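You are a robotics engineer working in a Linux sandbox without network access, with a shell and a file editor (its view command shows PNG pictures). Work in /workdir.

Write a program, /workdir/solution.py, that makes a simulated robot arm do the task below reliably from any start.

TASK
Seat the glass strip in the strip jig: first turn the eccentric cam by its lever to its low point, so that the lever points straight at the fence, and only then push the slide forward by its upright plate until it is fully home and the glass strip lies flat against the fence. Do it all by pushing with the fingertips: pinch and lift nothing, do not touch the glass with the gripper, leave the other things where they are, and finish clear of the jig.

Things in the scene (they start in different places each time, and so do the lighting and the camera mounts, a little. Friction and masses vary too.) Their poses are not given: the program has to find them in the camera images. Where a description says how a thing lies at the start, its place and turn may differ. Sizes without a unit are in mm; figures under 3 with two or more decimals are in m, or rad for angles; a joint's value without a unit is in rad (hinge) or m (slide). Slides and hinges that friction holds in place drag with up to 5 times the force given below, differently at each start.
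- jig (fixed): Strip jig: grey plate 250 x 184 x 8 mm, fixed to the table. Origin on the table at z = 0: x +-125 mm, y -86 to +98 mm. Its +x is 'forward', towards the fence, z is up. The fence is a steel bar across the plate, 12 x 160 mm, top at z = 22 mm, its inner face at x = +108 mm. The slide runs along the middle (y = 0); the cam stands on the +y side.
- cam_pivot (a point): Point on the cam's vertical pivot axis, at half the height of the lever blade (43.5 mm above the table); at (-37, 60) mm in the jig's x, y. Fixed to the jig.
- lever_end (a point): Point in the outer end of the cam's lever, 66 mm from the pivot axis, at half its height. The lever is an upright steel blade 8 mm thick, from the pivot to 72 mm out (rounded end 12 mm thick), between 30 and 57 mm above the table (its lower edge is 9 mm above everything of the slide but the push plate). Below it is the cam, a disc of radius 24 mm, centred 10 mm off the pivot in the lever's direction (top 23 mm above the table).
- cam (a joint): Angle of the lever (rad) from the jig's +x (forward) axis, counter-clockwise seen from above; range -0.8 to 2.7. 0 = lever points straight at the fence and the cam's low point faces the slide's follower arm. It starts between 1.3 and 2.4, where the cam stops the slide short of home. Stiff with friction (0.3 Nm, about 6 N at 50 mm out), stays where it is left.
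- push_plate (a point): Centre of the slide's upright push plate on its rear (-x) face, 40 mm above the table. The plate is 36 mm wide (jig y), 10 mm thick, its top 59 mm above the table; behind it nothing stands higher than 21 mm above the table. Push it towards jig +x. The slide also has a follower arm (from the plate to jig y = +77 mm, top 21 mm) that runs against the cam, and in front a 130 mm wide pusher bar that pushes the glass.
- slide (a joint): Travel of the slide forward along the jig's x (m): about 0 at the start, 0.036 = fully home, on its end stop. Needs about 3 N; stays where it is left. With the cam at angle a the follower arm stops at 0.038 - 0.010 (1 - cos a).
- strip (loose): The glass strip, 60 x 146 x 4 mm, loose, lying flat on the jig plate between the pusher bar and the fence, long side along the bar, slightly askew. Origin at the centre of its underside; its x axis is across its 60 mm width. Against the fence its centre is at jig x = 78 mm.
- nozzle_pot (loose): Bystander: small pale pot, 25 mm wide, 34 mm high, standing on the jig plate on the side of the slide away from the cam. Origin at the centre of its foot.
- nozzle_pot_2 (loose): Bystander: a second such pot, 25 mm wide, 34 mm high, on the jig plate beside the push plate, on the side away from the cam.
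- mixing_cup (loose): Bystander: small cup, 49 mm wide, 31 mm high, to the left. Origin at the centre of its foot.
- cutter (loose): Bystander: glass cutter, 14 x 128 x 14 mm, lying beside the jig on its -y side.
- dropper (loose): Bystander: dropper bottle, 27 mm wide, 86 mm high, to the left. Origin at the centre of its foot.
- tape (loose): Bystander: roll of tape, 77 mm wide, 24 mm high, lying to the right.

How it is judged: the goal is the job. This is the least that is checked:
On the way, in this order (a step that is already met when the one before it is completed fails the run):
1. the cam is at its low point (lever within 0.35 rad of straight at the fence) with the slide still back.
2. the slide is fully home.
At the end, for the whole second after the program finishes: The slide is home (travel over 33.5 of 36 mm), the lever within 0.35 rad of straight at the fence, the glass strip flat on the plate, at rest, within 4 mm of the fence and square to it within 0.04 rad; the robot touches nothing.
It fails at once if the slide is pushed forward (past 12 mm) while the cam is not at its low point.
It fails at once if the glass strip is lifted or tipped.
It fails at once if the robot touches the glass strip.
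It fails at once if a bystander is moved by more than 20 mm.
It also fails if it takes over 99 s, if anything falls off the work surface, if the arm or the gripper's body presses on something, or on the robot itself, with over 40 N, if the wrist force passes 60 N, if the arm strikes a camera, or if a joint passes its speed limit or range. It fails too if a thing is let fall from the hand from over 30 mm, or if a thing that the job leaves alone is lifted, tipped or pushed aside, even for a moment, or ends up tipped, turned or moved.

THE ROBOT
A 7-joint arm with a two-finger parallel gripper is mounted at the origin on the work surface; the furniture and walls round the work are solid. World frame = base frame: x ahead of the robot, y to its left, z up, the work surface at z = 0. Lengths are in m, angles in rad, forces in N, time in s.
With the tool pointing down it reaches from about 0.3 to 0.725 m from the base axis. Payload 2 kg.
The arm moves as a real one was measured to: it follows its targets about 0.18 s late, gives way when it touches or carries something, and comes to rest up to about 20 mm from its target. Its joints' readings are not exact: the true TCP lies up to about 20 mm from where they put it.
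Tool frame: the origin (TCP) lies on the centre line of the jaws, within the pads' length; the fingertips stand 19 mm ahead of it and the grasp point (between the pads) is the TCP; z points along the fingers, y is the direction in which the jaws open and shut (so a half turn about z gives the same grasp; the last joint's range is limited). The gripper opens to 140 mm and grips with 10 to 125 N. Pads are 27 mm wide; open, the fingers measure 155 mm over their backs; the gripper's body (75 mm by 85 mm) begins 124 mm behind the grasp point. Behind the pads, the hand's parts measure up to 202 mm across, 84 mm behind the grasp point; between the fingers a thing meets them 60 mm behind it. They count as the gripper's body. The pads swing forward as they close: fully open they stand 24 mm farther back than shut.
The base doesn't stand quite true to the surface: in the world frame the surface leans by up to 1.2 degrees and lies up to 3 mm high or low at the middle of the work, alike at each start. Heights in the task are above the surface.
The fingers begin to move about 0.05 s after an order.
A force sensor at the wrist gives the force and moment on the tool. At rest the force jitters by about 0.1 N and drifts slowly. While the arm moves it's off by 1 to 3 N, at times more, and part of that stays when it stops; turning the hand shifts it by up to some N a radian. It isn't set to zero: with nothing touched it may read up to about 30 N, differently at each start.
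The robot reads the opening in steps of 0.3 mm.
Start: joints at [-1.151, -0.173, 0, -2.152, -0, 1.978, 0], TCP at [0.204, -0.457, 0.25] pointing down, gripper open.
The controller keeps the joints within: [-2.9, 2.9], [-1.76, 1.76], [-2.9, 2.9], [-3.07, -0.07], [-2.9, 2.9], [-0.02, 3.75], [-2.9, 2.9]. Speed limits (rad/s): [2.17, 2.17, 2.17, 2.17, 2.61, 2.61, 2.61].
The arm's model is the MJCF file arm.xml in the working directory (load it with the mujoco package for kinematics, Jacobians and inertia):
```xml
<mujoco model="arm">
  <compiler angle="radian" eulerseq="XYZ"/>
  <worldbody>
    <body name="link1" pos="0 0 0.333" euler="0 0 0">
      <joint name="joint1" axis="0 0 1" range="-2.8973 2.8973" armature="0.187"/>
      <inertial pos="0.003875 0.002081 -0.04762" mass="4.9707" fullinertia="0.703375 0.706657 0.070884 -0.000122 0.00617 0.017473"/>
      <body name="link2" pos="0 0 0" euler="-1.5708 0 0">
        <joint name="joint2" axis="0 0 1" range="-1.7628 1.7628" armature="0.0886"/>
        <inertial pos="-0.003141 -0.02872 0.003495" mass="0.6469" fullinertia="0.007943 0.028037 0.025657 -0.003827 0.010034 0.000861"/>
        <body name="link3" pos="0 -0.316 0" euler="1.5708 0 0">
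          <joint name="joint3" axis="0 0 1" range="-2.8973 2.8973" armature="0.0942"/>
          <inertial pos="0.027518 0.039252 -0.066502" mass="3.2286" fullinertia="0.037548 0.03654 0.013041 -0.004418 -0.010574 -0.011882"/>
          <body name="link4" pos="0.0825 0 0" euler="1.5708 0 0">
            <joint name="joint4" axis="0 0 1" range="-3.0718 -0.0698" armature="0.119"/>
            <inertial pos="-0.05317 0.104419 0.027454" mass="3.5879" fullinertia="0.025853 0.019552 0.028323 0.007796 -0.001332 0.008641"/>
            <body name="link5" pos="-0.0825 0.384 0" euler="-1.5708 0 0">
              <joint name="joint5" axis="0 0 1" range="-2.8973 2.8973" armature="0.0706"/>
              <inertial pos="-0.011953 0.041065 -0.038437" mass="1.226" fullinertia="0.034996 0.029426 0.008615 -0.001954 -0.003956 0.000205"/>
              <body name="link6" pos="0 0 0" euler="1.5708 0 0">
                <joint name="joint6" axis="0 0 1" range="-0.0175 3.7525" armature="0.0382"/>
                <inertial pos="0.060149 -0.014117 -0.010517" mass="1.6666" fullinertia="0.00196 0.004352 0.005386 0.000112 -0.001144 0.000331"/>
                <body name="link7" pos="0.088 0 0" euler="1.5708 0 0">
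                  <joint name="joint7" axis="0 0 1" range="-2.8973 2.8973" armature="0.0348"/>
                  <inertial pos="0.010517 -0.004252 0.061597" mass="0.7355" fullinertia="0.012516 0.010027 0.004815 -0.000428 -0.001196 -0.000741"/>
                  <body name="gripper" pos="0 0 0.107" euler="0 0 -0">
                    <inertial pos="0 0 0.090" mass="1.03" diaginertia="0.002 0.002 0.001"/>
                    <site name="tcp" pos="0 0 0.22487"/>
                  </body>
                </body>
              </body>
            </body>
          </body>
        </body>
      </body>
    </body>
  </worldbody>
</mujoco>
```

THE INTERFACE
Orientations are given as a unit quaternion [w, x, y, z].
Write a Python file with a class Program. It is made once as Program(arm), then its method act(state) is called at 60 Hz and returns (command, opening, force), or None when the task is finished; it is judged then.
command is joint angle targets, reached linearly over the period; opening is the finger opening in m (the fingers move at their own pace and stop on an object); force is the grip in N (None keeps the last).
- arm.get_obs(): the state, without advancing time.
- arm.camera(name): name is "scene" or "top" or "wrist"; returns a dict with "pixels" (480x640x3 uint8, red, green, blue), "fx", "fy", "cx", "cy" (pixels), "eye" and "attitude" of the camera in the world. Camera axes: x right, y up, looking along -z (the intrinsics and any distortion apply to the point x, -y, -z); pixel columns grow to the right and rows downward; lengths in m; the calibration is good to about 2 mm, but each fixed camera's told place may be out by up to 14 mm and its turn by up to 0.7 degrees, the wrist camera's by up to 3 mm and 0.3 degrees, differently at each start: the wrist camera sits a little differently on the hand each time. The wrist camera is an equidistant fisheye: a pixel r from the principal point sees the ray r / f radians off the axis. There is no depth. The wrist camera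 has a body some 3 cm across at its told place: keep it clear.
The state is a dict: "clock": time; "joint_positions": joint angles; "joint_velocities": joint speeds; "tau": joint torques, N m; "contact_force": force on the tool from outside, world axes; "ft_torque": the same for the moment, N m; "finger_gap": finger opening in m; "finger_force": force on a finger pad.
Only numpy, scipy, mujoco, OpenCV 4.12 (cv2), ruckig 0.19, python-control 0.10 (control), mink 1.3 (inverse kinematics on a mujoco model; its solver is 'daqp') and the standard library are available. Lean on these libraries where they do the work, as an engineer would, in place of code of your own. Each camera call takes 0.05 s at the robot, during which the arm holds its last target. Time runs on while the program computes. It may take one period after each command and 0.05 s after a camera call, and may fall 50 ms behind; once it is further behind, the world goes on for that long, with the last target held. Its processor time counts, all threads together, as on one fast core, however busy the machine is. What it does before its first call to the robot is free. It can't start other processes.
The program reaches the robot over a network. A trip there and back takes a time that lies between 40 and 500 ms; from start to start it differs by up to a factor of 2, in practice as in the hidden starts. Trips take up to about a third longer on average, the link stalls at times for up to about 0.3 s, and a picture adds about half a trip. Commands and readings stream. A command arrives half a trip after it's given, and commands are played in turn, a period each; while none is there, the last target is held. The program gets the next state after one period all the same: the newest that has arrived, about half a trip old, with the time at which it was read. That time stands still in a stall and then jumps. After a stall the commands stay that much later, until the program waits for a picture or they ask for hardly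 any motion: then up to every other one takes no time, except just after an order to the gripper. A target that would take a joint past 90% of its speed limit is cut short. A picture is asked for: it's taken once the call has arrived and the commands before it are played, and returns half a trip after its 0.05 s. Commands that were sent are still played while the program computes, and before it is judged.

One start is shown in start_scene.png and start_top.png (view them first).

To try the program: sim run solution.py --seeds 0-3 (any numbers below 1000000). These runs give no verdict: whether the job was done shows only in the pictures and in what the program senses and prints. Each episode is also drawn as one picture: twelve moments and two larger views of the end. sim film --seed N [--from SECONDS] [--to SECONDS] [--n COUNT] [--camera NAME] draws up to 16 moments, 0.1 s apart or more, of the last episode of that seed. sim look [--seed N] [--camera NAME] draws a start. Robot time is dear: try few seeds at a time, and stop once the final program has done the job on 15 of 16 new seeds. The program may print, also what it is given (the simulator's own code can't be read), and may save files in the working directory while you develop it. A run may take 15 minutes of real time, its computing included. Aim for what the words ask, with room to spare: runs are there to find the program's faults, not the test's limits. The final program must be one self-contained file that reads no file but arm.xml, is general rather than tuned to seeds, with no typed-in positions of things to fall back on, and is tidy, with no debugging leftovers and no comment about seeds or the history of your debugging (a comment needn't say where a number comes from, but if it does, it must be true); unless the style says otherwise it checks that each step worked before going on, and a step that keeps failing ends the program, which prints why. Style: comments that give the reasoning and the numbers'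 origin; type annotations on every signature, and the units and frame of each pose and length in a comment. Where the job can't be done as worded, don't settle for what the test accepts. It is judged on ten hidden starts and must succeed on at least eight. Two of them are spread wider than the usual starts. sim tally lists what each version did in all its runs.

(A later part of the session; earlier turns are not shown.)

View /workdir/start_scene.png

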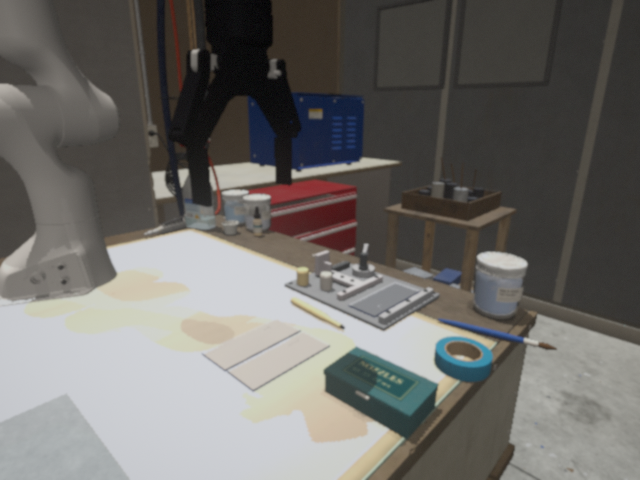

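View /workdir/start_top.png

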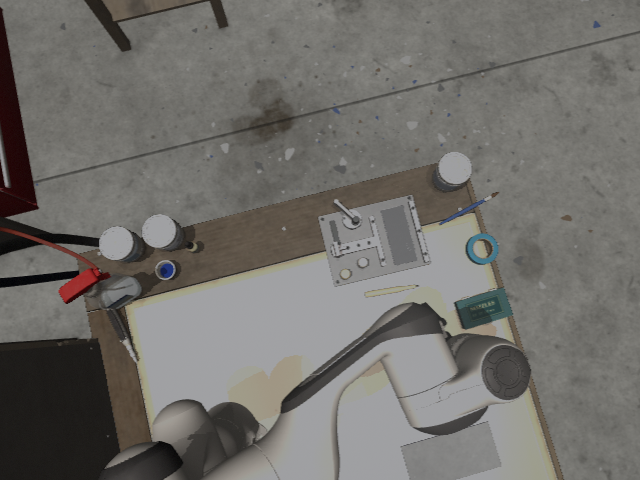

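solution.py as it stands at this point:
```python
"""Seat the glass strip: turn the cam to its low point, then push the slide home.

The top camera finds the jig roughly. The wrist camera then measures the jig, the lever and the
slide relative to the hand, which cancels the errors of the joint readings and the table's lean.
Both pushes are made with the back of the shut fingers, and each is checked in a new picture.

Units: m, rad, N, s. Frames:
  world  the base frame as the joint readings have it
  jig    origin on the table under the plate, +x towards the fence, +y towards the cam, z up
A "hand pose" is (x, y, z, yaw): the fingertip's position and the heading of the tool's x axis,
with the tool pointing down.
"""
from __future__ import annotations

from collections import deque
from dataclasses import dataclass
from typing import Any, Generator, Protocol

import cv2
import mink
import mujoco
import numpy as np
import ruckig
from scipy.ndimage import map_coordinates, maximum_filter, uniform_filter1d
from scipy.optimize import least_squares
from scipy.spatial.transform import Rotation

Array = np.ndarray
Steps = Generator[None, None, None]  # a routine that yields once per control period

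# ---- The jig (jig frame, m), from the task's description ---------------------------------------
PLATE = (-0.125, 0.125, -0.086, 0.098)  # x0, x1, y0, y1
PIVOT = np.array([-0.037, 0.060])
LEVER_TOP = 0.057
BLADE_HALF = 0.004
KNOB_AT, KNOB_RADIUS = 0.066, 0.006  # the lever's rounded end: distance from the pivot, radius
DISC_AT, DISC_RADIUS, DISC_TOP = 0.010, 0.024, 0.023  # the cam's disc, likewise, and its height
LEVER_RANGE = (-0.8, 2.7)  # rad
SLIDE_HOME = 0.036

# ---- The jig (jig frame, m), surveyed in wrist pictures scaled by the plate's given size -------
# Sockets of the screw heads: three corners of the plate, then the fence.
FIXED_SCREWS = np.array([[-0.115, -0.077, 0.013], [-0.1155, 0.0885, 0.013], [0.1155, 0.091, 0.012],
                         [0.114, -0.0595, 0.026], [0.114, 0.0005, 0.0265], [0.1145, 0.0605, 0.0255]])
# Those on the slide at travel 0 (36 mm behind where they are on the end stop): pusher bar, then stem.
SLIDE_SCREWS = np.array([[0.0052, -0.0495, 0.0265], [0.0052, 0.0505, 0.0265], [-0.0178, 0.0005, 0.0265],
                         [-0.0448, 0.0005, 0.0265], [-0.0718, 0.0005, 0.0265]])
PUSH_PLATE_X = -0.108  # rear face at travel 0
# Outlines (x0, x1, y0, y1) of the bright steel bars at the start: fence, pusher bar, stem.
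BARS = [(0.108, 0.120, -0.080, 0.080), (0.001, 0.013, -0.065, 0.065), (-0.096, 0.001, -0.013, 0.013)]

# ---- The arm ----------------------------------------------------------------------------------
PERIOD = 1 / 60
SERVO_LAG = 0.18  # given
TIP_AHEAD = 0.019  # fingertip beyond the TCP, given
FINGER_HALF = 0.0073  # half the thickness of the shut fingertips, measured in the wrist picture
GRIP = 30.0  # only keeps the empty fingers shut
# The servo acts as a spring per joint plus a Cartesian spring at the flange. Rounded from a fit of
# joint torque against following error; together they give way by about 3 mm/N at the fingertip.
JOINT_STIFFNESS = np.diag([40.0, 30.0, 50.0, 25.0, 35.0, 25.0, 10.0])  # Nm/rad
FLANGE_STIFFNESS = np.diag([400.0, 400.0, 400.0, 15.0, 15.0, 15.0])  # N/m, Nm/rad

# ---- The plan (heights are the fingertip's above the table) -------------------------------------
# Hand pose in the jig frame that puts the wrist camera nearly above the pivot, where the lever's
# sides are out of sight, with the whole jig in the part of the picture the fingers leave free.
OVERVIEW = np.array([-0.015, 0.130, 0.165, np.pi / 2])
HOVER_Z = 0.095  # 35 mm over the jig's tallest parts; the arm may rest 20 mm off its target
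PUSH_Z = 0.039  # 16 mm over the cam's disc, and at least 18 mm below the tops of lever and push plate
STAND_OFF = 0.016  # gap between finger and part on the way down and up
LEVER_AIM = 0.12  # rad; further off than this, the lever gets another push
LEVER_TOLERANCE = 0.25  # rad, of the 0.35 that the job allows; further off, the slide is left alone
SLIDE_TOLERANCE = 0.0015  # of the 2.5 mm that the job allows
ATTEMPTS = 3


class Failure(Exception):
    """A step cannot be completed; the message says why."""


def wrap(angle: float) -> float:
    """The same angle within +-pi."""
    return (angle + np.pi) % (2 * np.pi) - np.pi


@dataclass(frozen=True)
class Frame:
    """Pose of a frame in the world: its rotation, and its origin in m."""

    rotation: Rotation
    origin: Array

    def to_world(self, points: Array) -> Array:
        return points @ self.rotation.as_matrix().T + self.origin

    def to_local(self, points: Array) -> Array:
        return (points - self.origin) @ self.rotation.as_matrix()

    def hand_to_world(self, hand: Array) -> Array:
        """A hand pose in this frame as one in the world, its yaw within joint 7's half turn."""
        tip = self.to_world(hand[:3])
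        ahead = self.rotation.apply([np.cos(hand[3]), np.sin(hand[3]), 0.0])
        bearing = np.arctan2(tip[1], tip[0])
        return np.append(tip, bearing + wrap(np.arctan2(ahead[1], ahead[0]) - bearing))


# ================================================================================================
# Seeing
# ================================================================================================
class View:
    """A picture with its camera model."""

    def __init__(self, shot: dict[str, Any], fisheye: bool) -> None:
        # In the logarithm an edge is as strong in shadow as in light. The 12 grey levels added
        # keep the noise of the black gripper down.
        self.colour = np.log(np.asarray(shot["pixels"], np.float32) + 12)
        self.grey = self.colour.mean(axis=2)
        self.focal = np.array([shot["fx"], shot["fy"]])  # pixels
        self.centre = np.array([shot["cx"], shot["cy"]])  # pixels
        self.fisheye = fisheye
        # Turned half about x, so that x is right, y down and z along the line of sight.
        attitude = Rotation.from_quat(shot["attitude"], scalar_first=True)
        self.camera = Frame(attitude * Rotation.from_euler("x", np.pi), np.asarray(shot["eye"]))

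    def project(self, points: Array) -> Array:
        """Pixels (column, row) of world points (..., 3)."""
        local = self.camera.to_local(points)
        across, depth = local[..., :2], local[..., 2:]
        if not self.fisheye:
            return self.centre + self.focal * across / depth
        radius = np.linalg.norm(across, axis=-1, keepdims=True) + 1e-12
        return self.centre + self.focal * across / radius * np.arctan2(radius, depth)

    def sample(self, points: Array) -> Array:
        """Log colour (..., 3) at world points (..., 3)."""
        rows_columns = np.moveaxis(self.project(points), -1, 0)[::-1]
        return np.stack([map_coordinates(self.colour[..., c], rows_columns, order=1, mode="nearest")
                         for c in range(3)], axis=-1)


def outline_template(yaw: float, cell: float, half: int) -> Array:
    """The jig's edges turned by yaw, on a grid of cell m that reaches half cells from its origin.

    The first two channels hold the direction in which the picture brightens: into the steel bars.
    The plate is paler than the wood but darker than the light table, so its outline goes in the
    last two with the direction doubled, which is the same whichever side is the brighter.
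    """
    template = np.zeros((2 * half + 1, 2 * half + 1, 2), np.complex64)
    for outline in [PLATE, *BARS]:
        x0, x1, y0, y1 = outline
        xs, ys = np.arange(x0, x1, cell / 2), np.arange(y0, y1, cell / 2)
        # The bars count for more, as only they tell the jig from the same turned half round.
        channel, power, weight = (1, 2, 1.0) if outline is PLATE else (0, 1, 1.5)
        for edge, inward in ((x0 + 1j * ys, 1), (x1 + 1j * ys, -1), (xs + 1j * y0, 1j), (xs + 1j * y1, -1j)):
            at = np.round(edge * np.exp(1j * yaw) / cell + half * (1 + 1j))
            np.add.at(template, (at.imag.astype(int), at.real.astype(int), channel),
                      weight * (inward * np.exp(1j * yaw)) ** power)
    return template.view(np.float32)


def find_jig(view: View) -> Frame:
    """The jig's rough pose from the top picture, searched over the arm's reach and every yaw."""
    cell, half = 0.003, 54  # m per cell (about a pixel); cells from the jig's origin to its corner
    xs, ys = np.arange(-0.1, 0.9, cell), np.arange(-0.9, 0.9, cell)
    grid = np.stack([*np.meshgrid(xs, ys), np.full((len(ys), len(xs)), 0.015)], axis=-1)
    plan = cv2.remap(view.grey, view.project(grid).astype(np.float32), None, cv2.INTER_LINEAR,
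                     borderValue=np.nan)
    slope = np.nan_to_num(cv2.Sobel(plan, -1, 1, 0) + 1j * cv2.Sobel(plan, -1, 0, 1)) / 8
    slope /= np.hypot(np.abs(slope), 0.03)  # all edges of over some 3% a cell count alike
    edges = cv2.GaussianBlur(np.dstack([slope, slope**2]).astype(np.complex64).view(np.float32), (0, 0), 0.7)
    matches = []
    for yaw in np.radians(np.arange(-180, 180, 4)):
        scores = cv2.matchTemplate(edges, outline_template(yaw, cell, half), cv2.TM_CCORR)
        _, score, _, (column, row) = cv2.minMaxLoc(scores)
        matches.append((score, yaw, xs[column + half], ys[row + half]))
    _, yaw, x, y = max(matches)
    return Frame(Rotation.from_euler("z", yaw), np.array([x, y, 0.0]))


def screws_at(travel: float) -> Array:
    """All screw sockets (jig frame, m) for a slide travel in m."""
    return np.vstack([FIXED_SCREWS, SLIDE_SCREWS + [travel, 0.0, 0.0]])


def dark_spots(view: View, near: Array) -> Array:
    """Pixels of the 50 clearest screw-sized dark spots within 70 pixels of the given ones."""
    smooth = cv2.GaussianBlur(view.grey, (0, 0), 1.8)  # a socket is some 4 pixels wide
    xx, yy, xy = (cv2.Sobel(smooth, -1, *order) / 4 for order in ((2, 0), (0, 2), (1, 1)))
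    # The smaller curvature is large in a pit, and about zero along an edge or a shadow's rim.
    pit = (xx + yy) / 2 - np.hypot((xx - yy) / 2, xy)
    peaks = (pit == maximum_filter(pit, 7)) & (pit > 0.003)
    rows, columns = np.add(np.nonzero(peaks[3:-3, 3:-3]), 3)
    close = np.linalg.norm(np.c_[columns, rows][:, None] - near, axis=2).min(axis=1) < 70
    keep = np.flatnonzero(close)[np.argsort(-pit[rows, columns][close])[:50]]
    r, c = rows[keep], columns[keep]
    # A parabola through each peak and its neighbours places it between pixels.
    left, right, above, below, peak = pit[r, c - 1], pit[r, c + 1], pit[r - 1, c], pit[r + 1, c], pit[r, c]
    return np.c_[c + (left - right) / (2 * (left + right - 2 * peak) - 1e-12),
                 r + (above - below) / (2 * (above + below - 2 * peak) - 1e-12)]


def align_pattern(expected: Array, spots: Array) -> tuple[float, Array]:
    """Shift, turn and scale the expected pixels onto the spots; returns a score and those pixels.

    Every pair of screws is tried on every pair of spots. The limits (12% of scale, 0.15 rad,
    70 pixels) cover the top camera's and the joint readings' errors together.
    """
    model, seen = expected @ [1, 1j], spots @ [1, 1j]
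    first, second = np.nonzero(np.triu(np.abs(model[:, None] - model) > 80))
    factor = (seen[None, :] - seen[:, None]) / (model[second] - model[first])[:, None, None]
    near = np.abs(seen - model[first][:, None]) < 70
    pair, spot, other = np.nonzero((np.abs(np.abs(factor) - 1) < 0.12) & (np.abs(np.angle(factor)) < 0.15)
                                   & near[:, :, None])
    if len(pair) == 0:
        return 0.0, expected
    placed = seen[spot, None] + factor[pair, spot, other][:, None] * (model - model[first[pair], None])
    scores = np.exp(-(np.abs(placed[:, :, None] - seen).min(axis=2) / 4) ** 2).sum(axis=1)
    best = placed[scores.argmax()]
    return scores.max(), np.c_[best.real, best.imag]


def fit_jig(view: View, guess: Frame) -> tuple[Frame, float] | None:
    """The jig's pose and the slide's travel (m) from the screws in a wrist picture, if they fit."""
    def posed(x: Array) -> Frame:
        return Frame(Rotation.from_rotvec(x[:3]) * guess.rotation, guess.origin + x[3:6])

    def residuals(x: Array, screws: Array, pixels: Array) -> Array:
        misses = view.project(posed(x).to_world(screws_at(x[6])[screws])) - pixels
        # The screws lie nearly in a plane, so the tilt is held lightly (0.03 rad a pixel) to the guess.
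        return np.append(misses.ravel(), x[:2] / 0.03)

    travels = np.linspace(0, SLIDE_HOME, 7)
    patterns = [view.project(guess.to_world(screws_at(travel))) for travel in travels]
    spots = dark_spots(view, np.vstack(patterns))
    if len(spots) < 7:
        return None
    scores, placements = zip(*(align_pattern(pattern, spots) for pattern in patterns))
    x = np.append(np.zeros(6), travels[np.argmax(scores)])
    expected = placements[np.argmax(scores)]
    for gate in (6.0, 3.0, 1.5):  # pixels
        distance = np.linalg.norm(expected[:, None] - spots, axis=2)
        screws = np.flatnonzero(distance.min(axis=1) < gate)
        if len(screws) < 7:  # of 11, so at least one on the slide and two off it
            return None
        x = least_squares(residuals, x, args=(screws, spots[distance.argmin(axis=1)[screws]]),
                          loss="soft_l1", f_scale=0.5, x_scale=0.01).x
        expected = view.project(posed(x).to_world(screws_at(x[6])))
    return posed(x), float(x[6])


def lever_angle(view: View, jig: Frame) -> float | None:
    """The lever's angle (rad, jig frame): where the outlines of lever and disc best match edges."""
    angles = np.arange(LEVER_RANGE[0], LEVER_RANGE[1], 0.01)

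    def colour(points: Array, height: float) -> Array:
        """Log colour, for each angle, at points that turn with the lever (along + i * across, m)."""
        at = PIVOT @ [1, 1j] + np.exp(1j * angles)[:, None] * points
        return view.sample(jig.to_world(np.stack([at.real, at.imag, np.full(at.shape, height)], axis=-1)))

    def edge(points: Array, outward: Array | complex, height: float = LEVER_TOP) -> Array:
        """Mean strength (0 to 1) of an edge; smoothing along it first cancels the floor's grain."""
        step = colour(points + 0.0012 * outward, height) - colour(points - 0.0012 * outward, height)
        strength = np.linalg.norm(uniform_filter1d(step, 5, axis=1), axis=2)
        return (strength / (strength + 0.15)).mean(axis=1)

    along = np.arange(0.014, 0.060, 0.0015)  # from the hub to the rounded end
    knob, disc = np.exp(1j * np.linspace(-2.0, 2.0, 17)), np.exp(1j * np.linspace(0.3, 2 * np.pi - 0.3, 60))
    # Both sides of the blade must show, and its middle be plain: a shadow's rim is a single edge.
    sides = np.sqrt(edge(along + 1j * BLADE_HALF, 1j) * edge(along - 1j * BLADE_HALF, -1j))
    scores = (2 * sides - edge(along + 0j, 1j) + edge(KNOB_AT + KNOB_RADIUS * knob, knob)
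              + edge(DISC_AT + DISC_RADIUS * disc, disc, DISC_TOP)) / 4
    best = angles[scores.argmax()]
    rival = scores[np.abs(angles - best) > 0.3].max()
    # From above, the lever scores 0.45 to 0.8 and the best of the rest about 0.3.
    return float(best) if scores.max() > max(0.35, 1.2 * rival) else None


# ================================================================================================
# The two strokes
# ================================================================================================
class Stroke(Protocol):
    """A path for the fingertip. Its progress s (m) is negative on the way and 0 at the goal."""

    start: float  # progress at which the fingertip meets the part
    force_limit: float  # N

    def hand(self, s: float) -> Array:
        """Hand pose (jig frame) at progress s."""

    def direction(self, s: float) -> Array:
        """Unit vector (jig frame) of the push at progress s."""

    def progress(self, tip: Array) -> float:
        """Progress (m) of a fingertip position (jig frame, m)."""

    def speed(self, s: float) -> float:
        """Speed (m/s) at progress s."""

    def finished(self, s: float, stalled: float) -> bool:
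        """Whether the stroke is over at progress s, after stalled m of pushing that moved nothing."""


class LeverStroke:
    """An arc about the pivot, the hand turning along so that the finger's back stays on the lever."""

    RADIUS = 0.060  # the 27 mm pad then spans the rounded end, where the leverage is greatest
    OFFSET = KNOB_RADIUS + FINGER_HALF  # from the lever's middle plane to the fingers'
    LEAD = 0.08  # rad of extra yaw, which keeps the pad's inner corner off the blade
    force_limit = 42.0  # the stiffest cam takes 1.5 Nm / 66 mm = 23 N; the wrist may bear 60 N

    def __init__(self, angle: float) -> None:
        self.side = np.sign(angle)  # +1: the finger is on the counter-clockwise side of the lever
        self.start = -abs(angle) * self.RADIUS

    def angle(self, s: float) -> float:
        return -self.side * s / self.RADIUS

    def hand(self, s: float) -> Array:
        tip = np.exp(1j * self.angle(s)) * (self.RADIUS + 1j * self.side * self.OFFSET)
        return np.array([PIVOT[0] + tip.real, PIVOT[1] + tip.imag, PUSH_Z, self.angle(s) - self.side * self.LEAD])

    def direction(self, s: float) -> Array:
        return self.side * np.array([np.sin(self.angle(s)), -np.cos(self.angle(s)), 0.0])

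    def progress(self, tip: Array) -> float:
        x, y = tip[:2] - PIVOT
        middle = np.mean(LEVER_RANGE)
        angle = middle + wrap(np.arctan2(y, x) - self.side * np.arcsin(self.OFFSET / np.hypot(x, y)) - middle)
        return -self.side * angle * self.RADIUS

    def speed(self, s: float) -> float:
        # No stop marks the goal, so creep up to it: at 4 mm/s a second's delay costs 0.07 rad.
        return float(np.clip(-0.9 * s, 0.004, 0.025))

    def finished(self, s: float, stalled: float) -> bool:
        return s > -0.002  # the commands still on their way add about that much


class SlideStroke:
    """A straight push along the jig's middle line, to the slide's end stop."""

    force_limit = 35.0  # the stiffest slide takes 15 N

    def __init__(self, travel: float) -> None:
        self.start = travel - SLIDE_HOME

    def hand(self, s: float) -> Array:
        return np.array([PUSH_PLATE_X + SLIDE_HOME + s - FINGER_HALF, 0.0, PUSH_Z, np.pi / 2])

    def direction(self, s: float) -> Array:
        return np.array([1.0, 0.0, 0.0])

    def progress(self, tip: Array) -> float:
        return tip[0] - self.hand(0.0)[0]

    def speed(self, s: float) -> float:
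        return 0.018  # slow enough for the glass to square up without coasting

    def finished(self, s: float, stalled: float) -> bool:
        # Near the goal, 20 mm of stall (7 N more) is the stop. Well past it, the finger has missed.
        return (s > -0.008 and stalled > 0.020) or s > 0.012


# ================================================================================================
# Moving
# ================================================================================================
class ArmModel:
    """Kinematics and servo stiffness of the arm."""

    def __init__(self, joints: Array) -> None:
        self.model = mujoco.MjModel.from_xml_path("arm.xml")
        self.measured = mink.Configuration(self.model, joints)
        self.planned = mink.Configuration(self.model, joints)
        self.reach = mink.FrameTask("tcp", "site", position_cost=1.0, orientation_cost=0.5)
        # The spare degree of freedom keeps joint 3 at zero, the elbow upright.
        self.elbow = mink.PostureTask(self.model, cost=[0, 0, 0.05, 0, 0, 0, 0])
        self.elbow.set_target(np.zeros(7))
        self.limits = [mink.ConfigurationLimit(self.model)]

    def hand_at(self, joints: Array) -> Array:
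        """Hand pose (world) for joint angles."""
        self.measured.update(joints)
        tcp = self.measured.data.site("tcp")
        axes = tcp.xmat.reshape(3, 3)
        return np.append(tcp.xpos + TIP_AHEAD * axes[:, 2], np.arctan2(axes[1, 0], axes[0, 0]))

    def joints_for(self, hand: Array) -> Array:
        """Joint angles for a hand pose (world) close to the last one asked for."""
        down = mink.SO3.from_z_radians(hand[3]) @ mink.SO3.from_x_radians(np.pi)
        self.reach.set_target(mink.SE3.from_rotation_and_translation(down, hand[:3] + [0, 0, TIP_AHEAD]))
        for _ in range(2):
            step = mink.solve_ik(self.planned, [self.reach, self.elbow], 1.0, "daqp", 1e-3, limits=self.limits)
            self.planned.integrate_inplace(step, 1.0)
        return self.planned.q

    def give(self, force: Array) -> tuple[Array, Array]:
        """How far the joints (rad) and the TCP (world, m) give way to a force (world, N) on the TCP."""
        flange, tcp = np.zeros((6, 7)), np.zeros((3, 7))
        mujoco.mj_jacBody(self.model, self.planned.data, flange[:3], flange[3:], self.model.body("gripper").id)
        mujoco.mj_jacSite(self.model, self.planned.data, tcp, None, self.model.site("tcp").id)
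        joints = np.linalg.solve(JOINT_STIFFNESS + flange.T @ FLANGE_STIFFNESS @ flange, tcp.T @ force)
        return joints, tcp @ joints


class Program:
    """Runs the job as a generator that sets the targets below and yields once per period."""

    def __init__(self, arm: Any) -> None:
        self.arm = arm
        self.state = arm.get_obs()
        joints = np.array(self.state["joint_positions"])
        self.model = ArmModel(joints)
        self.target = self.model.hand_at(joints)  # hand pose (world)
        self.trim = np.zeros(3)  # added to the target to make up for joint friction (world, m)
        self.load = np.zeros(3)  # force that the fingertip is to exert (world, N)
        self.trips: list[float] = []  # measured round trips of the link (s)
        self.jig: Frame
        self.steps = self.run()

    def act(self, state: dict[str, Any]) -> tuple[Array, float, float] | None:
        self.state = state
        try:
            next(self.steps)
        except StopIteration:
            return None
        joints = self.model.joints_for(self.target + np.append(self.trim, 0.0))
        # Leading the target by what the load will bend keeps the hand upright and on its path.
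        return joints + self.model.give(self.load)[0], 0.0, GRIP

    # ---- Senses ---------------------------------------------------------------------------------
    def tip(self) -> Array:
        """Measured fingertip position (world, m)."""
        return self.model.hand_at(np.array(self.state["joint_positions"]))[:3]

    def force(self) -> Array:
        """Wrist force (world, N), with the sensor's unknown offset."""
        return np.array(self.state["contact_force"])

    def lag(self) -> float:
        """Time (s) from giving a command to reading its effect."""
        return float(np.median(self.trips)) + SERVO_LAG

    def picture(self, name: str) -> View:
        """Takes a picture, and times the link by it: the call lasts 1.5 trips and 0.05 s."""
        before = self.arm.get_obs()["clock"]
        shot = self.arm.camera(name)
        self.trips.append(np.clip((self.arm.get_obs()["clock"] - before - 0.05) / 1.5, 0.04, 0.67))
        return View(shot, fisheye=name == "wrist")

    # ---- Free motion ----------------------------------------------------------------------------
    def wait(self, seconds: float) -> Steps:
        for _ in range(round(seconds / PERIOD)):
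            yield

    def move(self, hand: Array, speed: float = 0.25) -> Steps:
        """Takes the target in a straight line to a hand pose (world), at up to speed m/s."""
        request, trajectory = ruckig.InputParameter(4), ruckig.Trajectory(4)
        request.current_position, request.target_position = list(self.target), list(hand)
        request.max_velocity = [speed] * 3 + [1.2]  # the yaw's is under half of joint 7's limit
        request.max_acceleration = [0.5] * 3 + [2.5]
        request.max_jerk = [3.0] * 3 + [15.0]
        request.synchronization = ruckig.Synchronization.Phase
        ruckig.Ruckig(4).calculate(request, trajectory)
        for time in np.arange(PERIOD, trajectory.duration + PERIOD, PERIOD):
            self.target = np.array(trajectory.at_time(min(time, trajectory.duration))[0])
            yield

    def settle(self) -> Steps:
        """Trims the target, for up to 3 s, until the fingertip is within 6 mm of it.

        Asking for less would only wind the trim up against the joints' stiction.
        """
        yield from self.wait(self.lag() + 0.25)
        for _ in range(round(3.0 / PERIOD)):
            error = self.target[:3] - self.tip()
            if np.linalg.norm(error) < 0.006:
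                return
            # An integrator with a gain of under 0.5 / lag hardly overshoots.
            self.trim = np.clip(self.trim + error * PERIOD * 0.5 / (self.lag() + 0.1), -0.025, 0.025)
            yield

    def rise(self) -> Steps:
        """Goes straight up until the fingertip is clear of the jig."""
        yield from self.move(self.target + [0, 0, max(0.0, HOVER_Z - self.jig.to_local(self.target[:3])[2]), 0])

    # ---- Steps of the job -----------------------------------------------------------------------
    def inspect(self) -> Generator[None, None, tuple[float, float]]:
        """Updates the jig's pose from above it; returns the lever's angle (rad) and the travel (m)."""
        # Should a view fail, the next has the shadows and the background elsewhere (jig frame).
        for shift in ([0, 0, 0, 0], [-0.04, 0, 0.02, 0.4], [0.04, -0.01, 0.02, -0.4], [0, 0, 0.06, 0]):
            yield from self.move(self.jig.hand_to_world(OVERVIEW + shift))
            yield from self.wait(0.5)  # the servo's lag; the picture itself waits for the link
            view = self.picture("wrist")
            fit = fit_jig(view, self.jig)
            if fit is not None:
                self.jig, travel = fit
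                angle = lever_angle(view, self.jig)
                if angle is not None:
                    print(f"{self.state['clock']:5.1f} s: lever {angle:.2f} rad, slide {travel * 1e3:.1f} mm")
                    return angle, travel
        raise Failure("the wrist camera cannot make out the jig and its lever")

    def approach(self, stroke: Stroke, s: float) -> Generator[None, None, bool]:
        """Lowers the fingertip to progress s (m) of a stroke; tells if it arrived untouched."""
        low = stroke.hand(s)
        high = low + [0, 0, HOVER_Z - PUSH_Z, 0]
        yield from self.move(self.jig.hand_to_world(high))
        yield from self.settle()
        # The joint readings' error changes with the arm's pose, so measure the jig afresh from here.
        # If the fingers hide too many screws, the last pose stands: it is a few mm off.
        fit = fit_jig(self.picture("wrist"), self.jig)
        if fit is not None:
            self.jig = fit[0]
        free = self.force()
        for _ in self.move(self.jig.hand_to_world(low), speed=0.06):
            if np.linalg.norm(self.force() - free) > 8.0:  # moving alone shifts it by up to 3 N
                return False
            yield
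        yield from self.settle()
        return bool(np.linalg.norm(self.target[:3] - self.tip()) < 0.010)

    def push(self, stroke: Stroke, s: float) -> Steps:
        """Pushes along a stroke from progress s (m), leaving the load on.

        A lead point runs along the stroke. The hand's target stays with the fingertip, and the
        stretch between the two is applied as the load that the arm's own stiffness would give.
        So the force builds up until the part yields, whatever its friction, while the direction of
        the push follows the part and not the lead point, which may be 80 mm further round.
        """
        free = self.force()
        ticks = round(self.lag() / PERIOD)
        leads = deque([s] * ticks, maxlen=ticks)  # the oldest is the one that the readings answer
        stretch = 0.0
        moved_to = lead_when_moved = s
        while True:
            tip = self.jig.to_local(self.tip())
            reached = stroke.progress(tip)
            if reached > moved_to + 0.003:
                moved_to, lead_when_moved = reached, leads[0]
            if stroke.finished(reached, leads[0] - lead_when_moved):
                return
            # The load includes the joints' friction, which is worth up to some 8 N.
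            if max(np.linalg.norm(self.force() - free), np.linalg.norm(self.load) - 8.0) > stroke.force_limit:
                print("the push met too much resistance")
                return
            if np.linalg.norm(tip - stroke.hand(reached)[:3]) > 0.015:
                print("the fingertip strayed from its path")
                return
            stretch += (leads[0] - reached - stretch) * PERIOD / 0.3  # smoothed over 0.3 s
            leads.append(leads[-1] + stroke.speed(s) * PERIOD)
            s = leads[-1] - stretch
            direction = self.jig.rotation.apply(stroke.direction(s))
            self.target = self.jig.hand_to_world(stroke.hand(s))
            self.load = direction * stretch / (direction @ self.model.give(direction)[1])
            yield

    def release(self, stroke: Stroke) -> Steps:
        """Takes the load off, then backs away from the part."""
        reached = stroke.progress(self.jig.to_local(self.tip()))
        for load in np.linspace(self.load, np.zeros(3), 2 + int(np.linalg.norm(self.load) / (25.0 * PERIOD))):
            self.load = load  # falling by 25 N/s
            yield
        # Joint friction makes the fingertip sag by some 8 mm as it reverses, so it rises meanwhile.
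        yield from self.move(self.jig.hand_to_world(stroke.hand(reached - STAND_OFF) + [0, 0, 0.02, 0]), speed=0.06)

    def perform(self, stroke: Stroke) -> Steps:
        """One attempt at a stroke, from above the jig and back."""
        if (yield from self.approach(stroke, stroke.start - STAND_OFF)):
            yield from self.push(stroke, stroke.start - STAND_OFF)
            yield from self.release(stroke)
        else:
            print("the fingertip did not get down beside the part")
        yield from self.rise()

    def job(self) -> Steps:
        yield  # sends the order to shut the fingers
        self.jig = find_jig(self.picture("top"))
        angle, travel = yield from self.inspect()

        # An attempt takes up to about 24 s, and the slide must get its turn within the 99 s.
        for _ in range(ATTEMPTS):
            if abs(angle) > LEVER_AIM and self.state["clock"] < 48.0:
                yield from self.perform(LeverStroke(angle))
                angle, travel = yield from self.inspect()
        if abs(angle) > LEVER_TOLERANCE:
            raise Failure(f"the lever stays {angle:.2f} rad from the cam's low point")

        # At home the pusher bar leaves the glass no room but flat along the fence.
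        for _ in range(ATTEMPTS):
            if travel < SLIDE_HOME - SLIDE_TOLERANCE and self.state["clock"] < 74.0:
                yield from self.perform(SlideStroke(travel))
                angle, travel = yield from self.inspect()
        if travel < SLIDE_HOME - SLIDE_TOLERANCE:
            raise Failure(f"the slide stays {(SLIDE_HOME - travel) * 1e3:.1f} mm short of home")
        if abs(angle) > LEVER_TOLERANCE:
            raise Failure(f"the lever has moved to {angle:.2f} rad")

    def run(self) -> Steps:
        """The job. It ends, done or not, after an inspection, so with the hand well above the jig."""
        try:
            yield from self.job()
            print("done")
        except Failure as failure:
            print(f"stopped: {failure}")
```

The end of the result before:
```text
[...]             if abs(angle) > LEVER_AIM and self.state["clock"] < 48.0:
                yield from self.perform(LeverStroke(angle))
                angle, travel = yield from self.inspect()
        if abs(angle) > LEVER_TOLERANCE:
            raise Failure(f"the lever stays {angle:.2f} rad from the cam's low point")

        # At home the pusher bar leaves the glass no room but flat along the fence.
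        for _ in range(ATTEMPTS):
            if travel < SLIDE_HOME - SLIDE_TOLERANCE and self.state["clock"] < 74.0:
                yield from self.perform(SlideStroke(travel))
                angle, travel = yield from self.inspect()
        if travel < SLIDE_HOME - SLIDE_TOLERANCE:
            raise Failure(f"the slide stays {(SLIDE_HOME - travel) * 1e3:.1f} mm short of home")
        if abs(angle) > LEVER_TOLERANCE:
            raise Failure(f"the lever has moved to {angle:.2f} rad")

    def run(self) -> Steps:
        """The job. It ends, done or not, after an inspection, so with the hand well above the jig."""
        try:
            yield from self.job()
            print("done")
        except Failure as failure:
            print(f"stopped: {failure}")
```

```bash
cd /workdir; python - <<'E'
s=open('solution.py').read()
for a,b in [("# The load includes the joints' friction, which is worth up to some 8 N.","# The load also has the joints' friction to overcome; 8 N is allowed for that."),
("# Joint friction makes the fingertip sag by some 8 mm as it reverses, so it rises meanwhile.","# Joint friction can make the fingertip sag by some mm as it reverses, so it rises meanwhile."),
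("    def to_world(self, points: Array) -> Array:\n",'    def to_world(self, points: Array) -> Array:\n        """Points (..., 3) of this frame in the world, m."""\n'),
("    def to_local(self, points: Array) -> Array:\n",'    def to_local(self, points: Array) -> Array:\n        """World points (..., 3) in this frame, m."""\n'),
("    def angle(self, s: float) -> float:\n",'    def angle(self, s: float) -> float:\n        """The lever\'s angle (rad, jig frame) at progress s (m)."""\n'),
("Pixels (column, row) of world points (..., 3).","Pixels (column, row) of world points (..., 3) in m."),
("Log colour (..., 3) at world points (..., 3).","Log colour (..., 3) at world points (..., 3) in m."),
("        self.jig: Frame\n","        self.jig: Frame  # its latest measured pose (world)\n"),
("is within joint 7's","is within joint 7's"),
("its yaw within joint 7's half turn","its yaw the one nearest joint 7's middle"),
]:
    s=s.replace(a,b)
open('solution.py','w').write(s)
E
sim run solution.py --seeds 5000-5007 | tee f1.txt
```

```text
seed 5000: ran (39.04 s, 1.46 s of it while the program computed)
  peaks (forces smoothed over 0.04 s; joint_speed as a share of its limit): {'wrist_N': 20.54, 'joint_speed': 0.55}
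  printed:
      4.5 s: lever 1.37 rad, slide 1.4 mm
     20.7 s: lever -0.01 rad, slide 1.8 mm
     36.9 s: lever -0.01 rad, slide 35.6 mm
    done
seed 5001: ran (41.53 s, 2.09 s of it while the program computed)
  peaks (forces smoothed over 0.04 s; joint_speed as a share of its limit): {'wrist_N': 30.35, 'joint_speed': 0.48}
  printed:
      4.8 s: lever 2.02 rad, slide 2.4 mm
     22.7 s: lever -0.01 rad, slide 2.6 mm
     39.6 s: lever -0.02 rad, slide 35.9 mm
    done
seed 5002: ran (42.54 s, 2.23 s of it while the program computed)
  peaks (forces smoothed over 0.04 s; joint_speed as a share of its limit): {'wrist_N': 27.59, 'joint_speed': 0.5}
  printed:
      5.2 s: lever 1.68 rad, slide 0.0 mm
     23.4 s: lever 0.00 rad, slide 1.0 mm
     40.3 s: lever 0.01 rad, slide 36.0 mm
    done
seed 5003: ran (40.18 s, 1.82 s of it while the program computed)
  peaks (forces smoothed over 0.04 s; joint_speed as a share of its limit): {'wrist_N': 21.37, 'joint_speed': 0.51}
  printed:
      4.7 s: lever 1.53 rad, slide 2.5 mm
     21.6 s: lever 0.01 rad, slide 2.6 mm
     38.0 s: lever 0.02 rad, slide 36.0 mm
    done
seed 5004: ran (42.24 s, 2.02 s of it while the program computed)
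  peaks (forces smoothed over 0.04 s; joint_speed as a share of its limit): {'wrist_N': 23.75, 'joint_speed': 0.5}
  printed:
      4.8 s: lever 2.32 rad, slide -0.5 mm
     24.2 s: lever 0.02 rad, slide -0.1 mm
     40.3 s: lever 0.02 rad, slide 35.8 mm
    done
seed 5005: ran (42.76 s, 2.32 s of it while the program computed)
  peaks (forces smoothed over 0.04 s; joint_speed as a share of its limit): {'wrist_N': 26.19, 'joint_speed': 0.49}
  printed:
      5.2 s: lever 1.39 rad, slide -0.2 mm
     23.3 s: lever 0.01 rad, slide 0.0 mm
     40.5 s: lever 0.00 rad, slide 35.9 mm
    done
seed 5006: ran (40.23 s, 2.08 s of it while the program computed)
  peaks (forces smoothed over 0.04 s; joint_speed as a share of its limit): {'wrist_N': 25.11, 'joint_speed': 0.51}
  printed:
      4.9 s: lever 1.50 rad, slide 2.5 mm
     22.3 s: lever 0.05 rad, slide 2.7 mm
     38.3 s: lever 0.06 rad, slide 35.9 mm
    done
seed 5007: ran (39.16 s, 1.21 s of it while the program computed)
  peaks (forces smoothed over 0.04 s; joint_speed as a share of its limit): {'wrist_N': 17.78, 'joint_speed': 0.56}
  printed:
      4.3 s: lever 2.01 rad, slide 2.9 mm
     22.6 s: lever 0.03 rad, slide 3.1 mm
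     37.1 s: lever 0.04 rad, slide 35.8 mm
    done
seed 5000 drawn, picture: /workdir/pics/film_21_5000.png
seed 5001 drawn, picture: /workdir/pics/film_21_5001.png
seed 5002 drawn, picture: /workdir/pics/film_21_5002.png
seed 5003 drawn, picture: /workdir/pics/film_21_5003.png
seed 5004 drawn, picture: /workdir/pics/film_21_5004.png
seed 5005 drawn, picture: /workdir/pics/film_21_5005.png
seed 5006 drawn, picture: /workdir/pics/film_21_5006.png
seed 5007 drawn, picture: /workdir/pics/film_21_5007.png
8 run
```

```bash
cd /workdir; sim run solution.py --seeds 5008-5015 | tee f2.txt; python - <<'E'
import re,cv2,numpy as np
fs=re.findall(r'picture: (\S+)',open('f1.txt').read()+open('f2.txt').read());o=[]
for f in fs:
    im=cv2.imread(f)[675+50:675+230,160:400];im=cv2.resize(im,None,fx=2,fy=2,interpolation=cv2.INTER_CUBIC);cv2.putText(im,f[-8:-4],(5,20),0,.7,(0,0,255),2);o.append(im)
cv2.imwrite('m.png',np.vstack([np.hstack(o[i:i+4]) for i in range(0,16,4)]))
E
```

View /workdir/m.png

```text
seed 5008: ran (42.61 s, 2.24 s of it while the program computed)
  peaks (forces smoothed over 0.04 s; joint_speed as a share of its limit): {'wrist_N': 18.78, 'joint_speed': 0.51}
  printed:
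      5.1 s: lever 2.15 rad, slide 0.6 mm
     24.8 s: lever 0.04 rad, slide 1.0 mm
     40.5 s: lever 0.04 rad, slide 35.9 mm
    done
seed 5009: ran (39.84 s, 1.61 s of it while the program computed)
  peaks (forces smoothed over 0.04 s; joint_speed as a share of its limit): {'wrist_N': 21.32, 'joint_speed': 0.48}
  printed:
      4.5 s: lever 1.99 rad, slide 1.9 mm
     22.9 s: lever 0.00 rad, slide 1.9 mm
     37.9 s: lever -0.01 rad, slide 35.9 mm
    done
seed 5010: ran (39.01 s, 1.73 s of it while the program computed)
  peaks (forces smoothed over 0.04 s; joint_speed as a share of its limit): {'wrist_N': 26.58, 'joint_speed': 0.5}
  printed:
      4.6 s: lever 1.61 rad, slide -0.2 mm
     20.6 s: lever 0.05 rad, slide 0.4 mm
     36.9 s: lever 0.04 rad, slide 35.5 mm
    done
seed 5011: ran (41.43 s, 2.7 s of it while the program computed)
  peaks (forces smoothed over 0.04 s; joint_speed as a share of its limit): {'wrist_N': 22.27, 'joint_speed': 0.47}
  printed:
      5.4 s: lever 1.71 rad, slide 2.9 mm
     23.5 s: lever 0.03 rad, slide 3.0 mm
     39.4 s: lever 0.02 rad, slide 35.9 mm
    done
seed 5012: ran (38.99 s, 2.16 s of it while the program computed)
  peaks (forces smoothed over 0.04 s; joint_speed as a share of its limit): {'wrist_N': 21.4, 'joint_speed': 0.46}
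  printed:
      4.9 s: lever 1.76 rad, slide 0.1 mm
     22.2 s: lever 0.03 rad, slide 0.3 mm
     37.1 s: lever 0.03 rad, slide 35.9 mm
    done
seed 5013: ran (41.65 s, 2.08 s of it while the program computed)
  peaks (forces smoothed over 0.04 s; joint_speed as a share of its limit): {'wrist_N': 22.4, 'joint_speed': 0.53}
  printed:
      5.1 s: lever 2.11 rad, slide 0.9 mm
     23.9 s: lever 0.04 rad, slide 1.0 mm
     39.5 s: lever 0.04 rad, slide 35.8 mm
    done
seed 5014: ran (38.24 s, 2.05 s of it while the program computed)
  peaks (forces smoothed over 0.04 s; joint_speed as a share of its limit): {'wrist_N': 25.63, 'joint_speed': 0.46}
  printed:
      4.8 s: lever 1.39 rad, slide -0.6 mm
     20.4 s: lever -0.02 rad, slide -0.3 mm
     36.3 s: lever -0.01 rad, slide 36.0 mm
    done
seed 5015: ran (43.71 s, 2.29 s of it while the program computed)
  peaks (forces smoothed over 0.04 s; joint_speed as a share of its limit): {'wrist_N': 24.06, 'joint_speed': 0.55}
  printed:
      5.3 s: lever 1.66 rad, slide 0.4 mm
     24.3 s: lever -0.01 rad, slide 0.7 mm
     41.4 s: lever -0.01 rad, slide 35.9 mm
    done
seed 5008 drawn, picture: /workdir/pics/film_29_5008.png
seed 5009 drawn, picture: /workdir/pics/film_29_5009.png
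seed 5010 drawn, picture: /workdir/pics/film_29_5010.png
seed 5011 drawn, picture: /workdir/pics/film_29_5011.png
seed 5012 drawn, picture: /workdir/pics/film_29_5012.png
seed 5013 drawn, picture: /workdir/pics/film_29_5013.png
seed 5014 drawn, picture: /workdir/pics/film_29_5014.png
seed 5015 drawn, picture: /workdir/pics/film_29_5015.png
8 run
```

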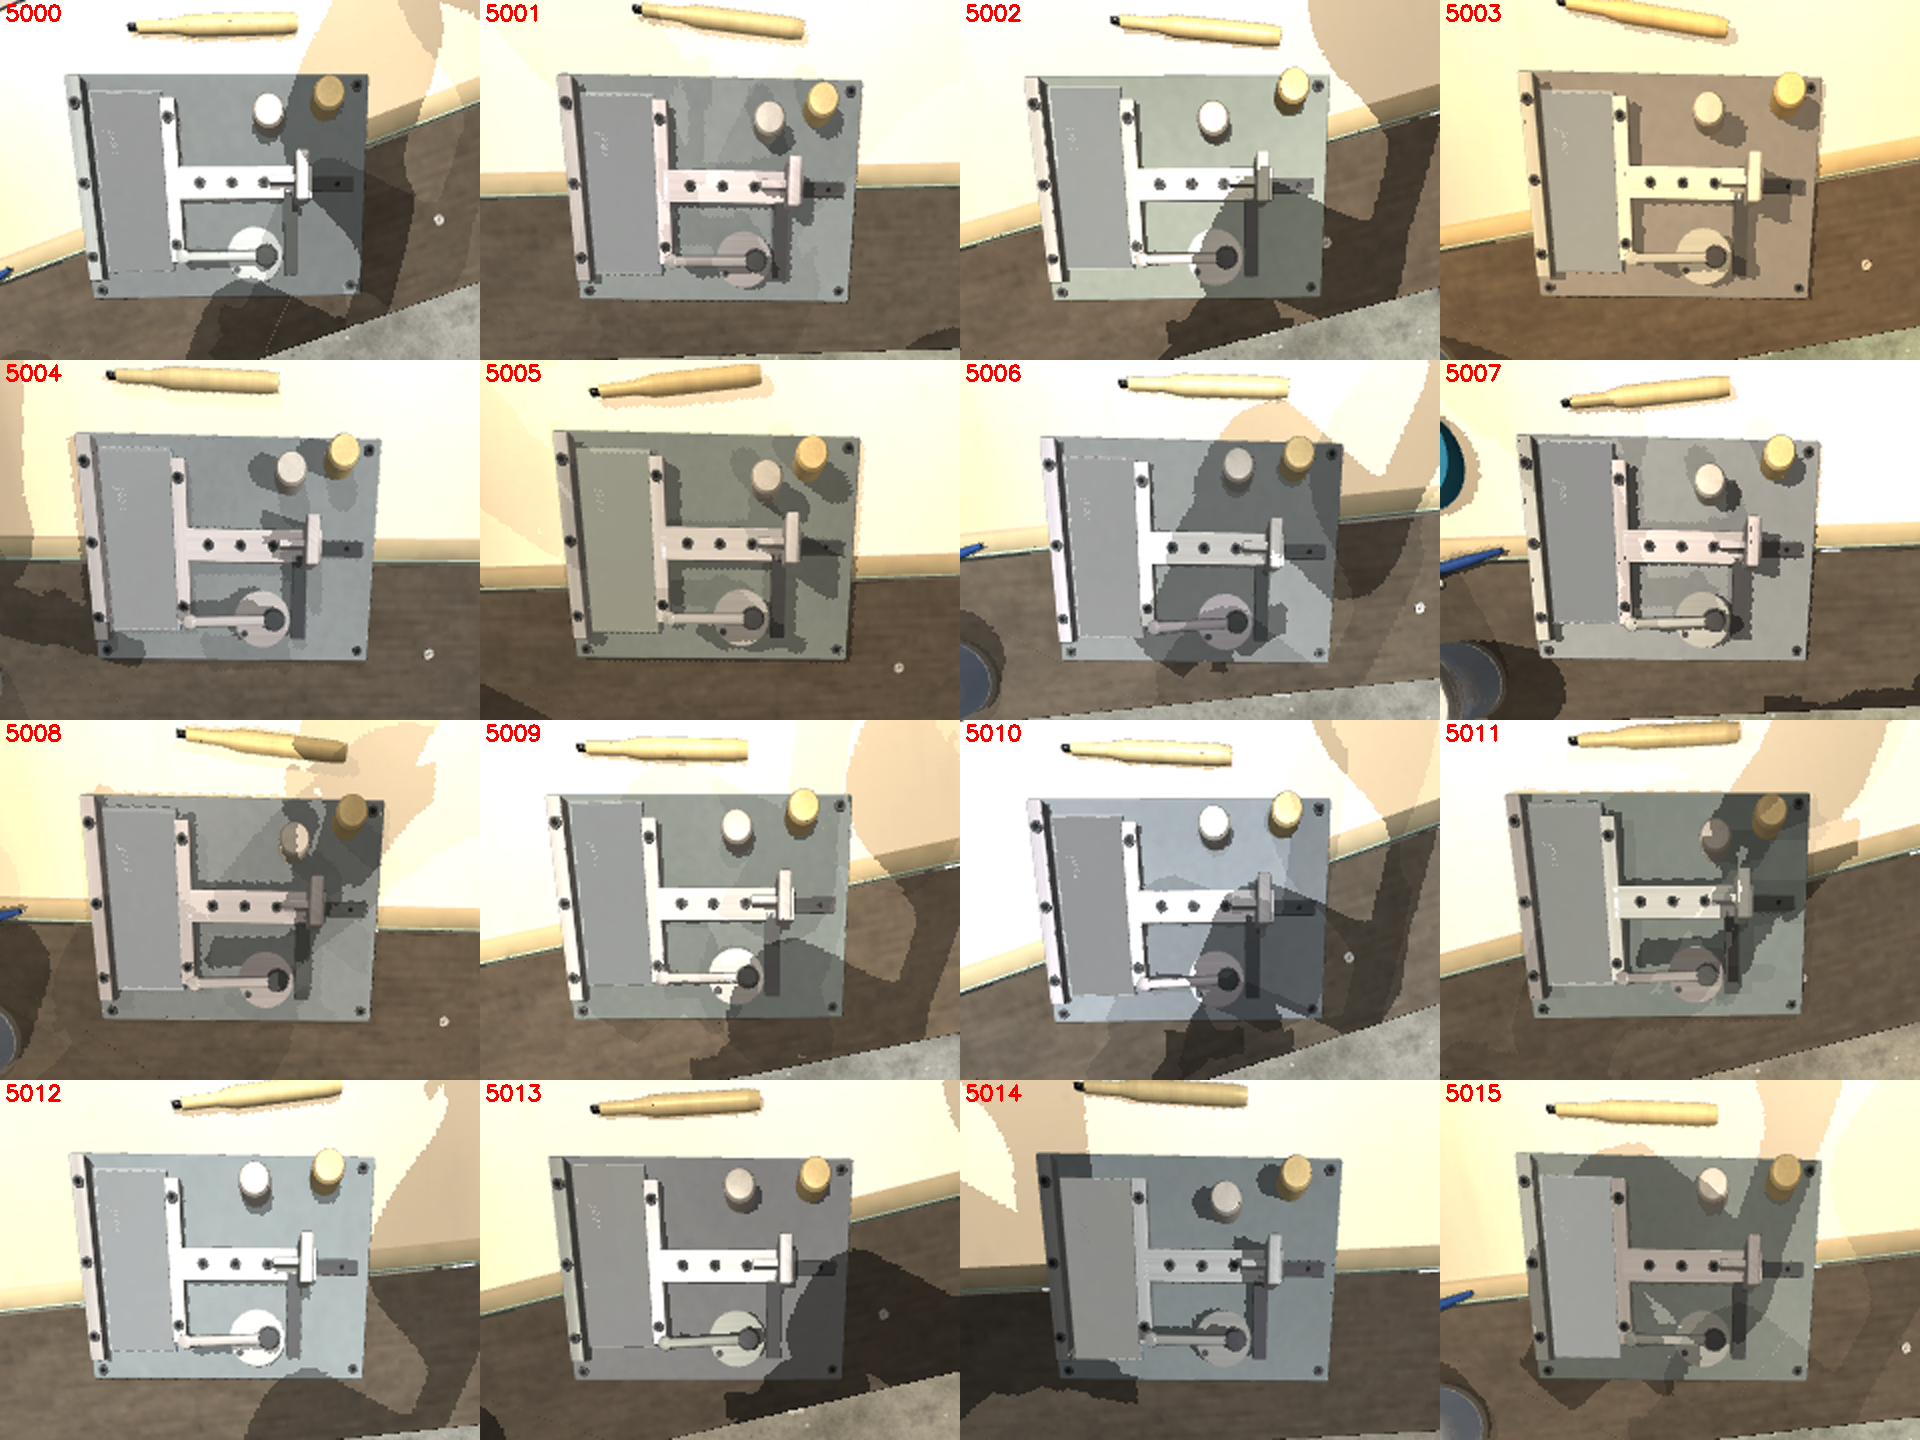

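```bash
cd /workdir; sim tally; mkdir -p /tmp/scratch; mv p0.py p1.py t.py tv.py tl.py tt*.py survey.py tail.py dev.py plot.py ortho.py m.png z.png out.txt f1.txt f2.txt data looks /tmp/scratch/; rm -rf __pycache__; ls; sha256sum solution.py
```

```text
version 1, p0.py: 1 runs, on seeds 1; peak wrist force 0 N, highest fall 0 mm, largest shift of a thing to be left alone 0 mm
version 2, p1.py: 1 runs, on seeds 1; peak wrist force 1 N, highest fall 0 mm, largest shift of a thing to be left alone 0 mm
version 3, dev.py: 1 runs, on seeds 1; peak wrist force 0 N, highest fall 0 mm, largest shift of a thing to be left alone 0 mm
version 4, dev.py: 1 runs, on seeds 1; peak wrist force 25 N, highest fall 0 mm, largest shift of a thing to be left alone 0 mm
version 5, dev.py: 4 runs, on seeds 106,117,123,132; peak wrist force 30 N, highest fall 0 mm, largest shift of a thing to be left alone 0 mm
version 6, dev.py: 4 runs, on seeds 102,117,123,136; peak wrist force 28 N, highest fall 0 mm, largest shift of a thing to be left alone 0 mm
version 7, dev.py: 1 runs, on seeds 106; peak wrist force 23 N, highest fall 0 mm, largest shift of a thing to be left alone 0 mm
version 8, solution.py as it stands: 16 runs, on seeds 5000-5015; peak wrist force 30 N, highest fall 0 mm, largest shift of a thing to be left alone 0 mm
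arm.xml
pics
solution.py
start_scene.png
start_top.png
b80135c937325493b1889dc0b47a1abf757f0a38c1c11a052d82153b82640fc6  solution.py
```

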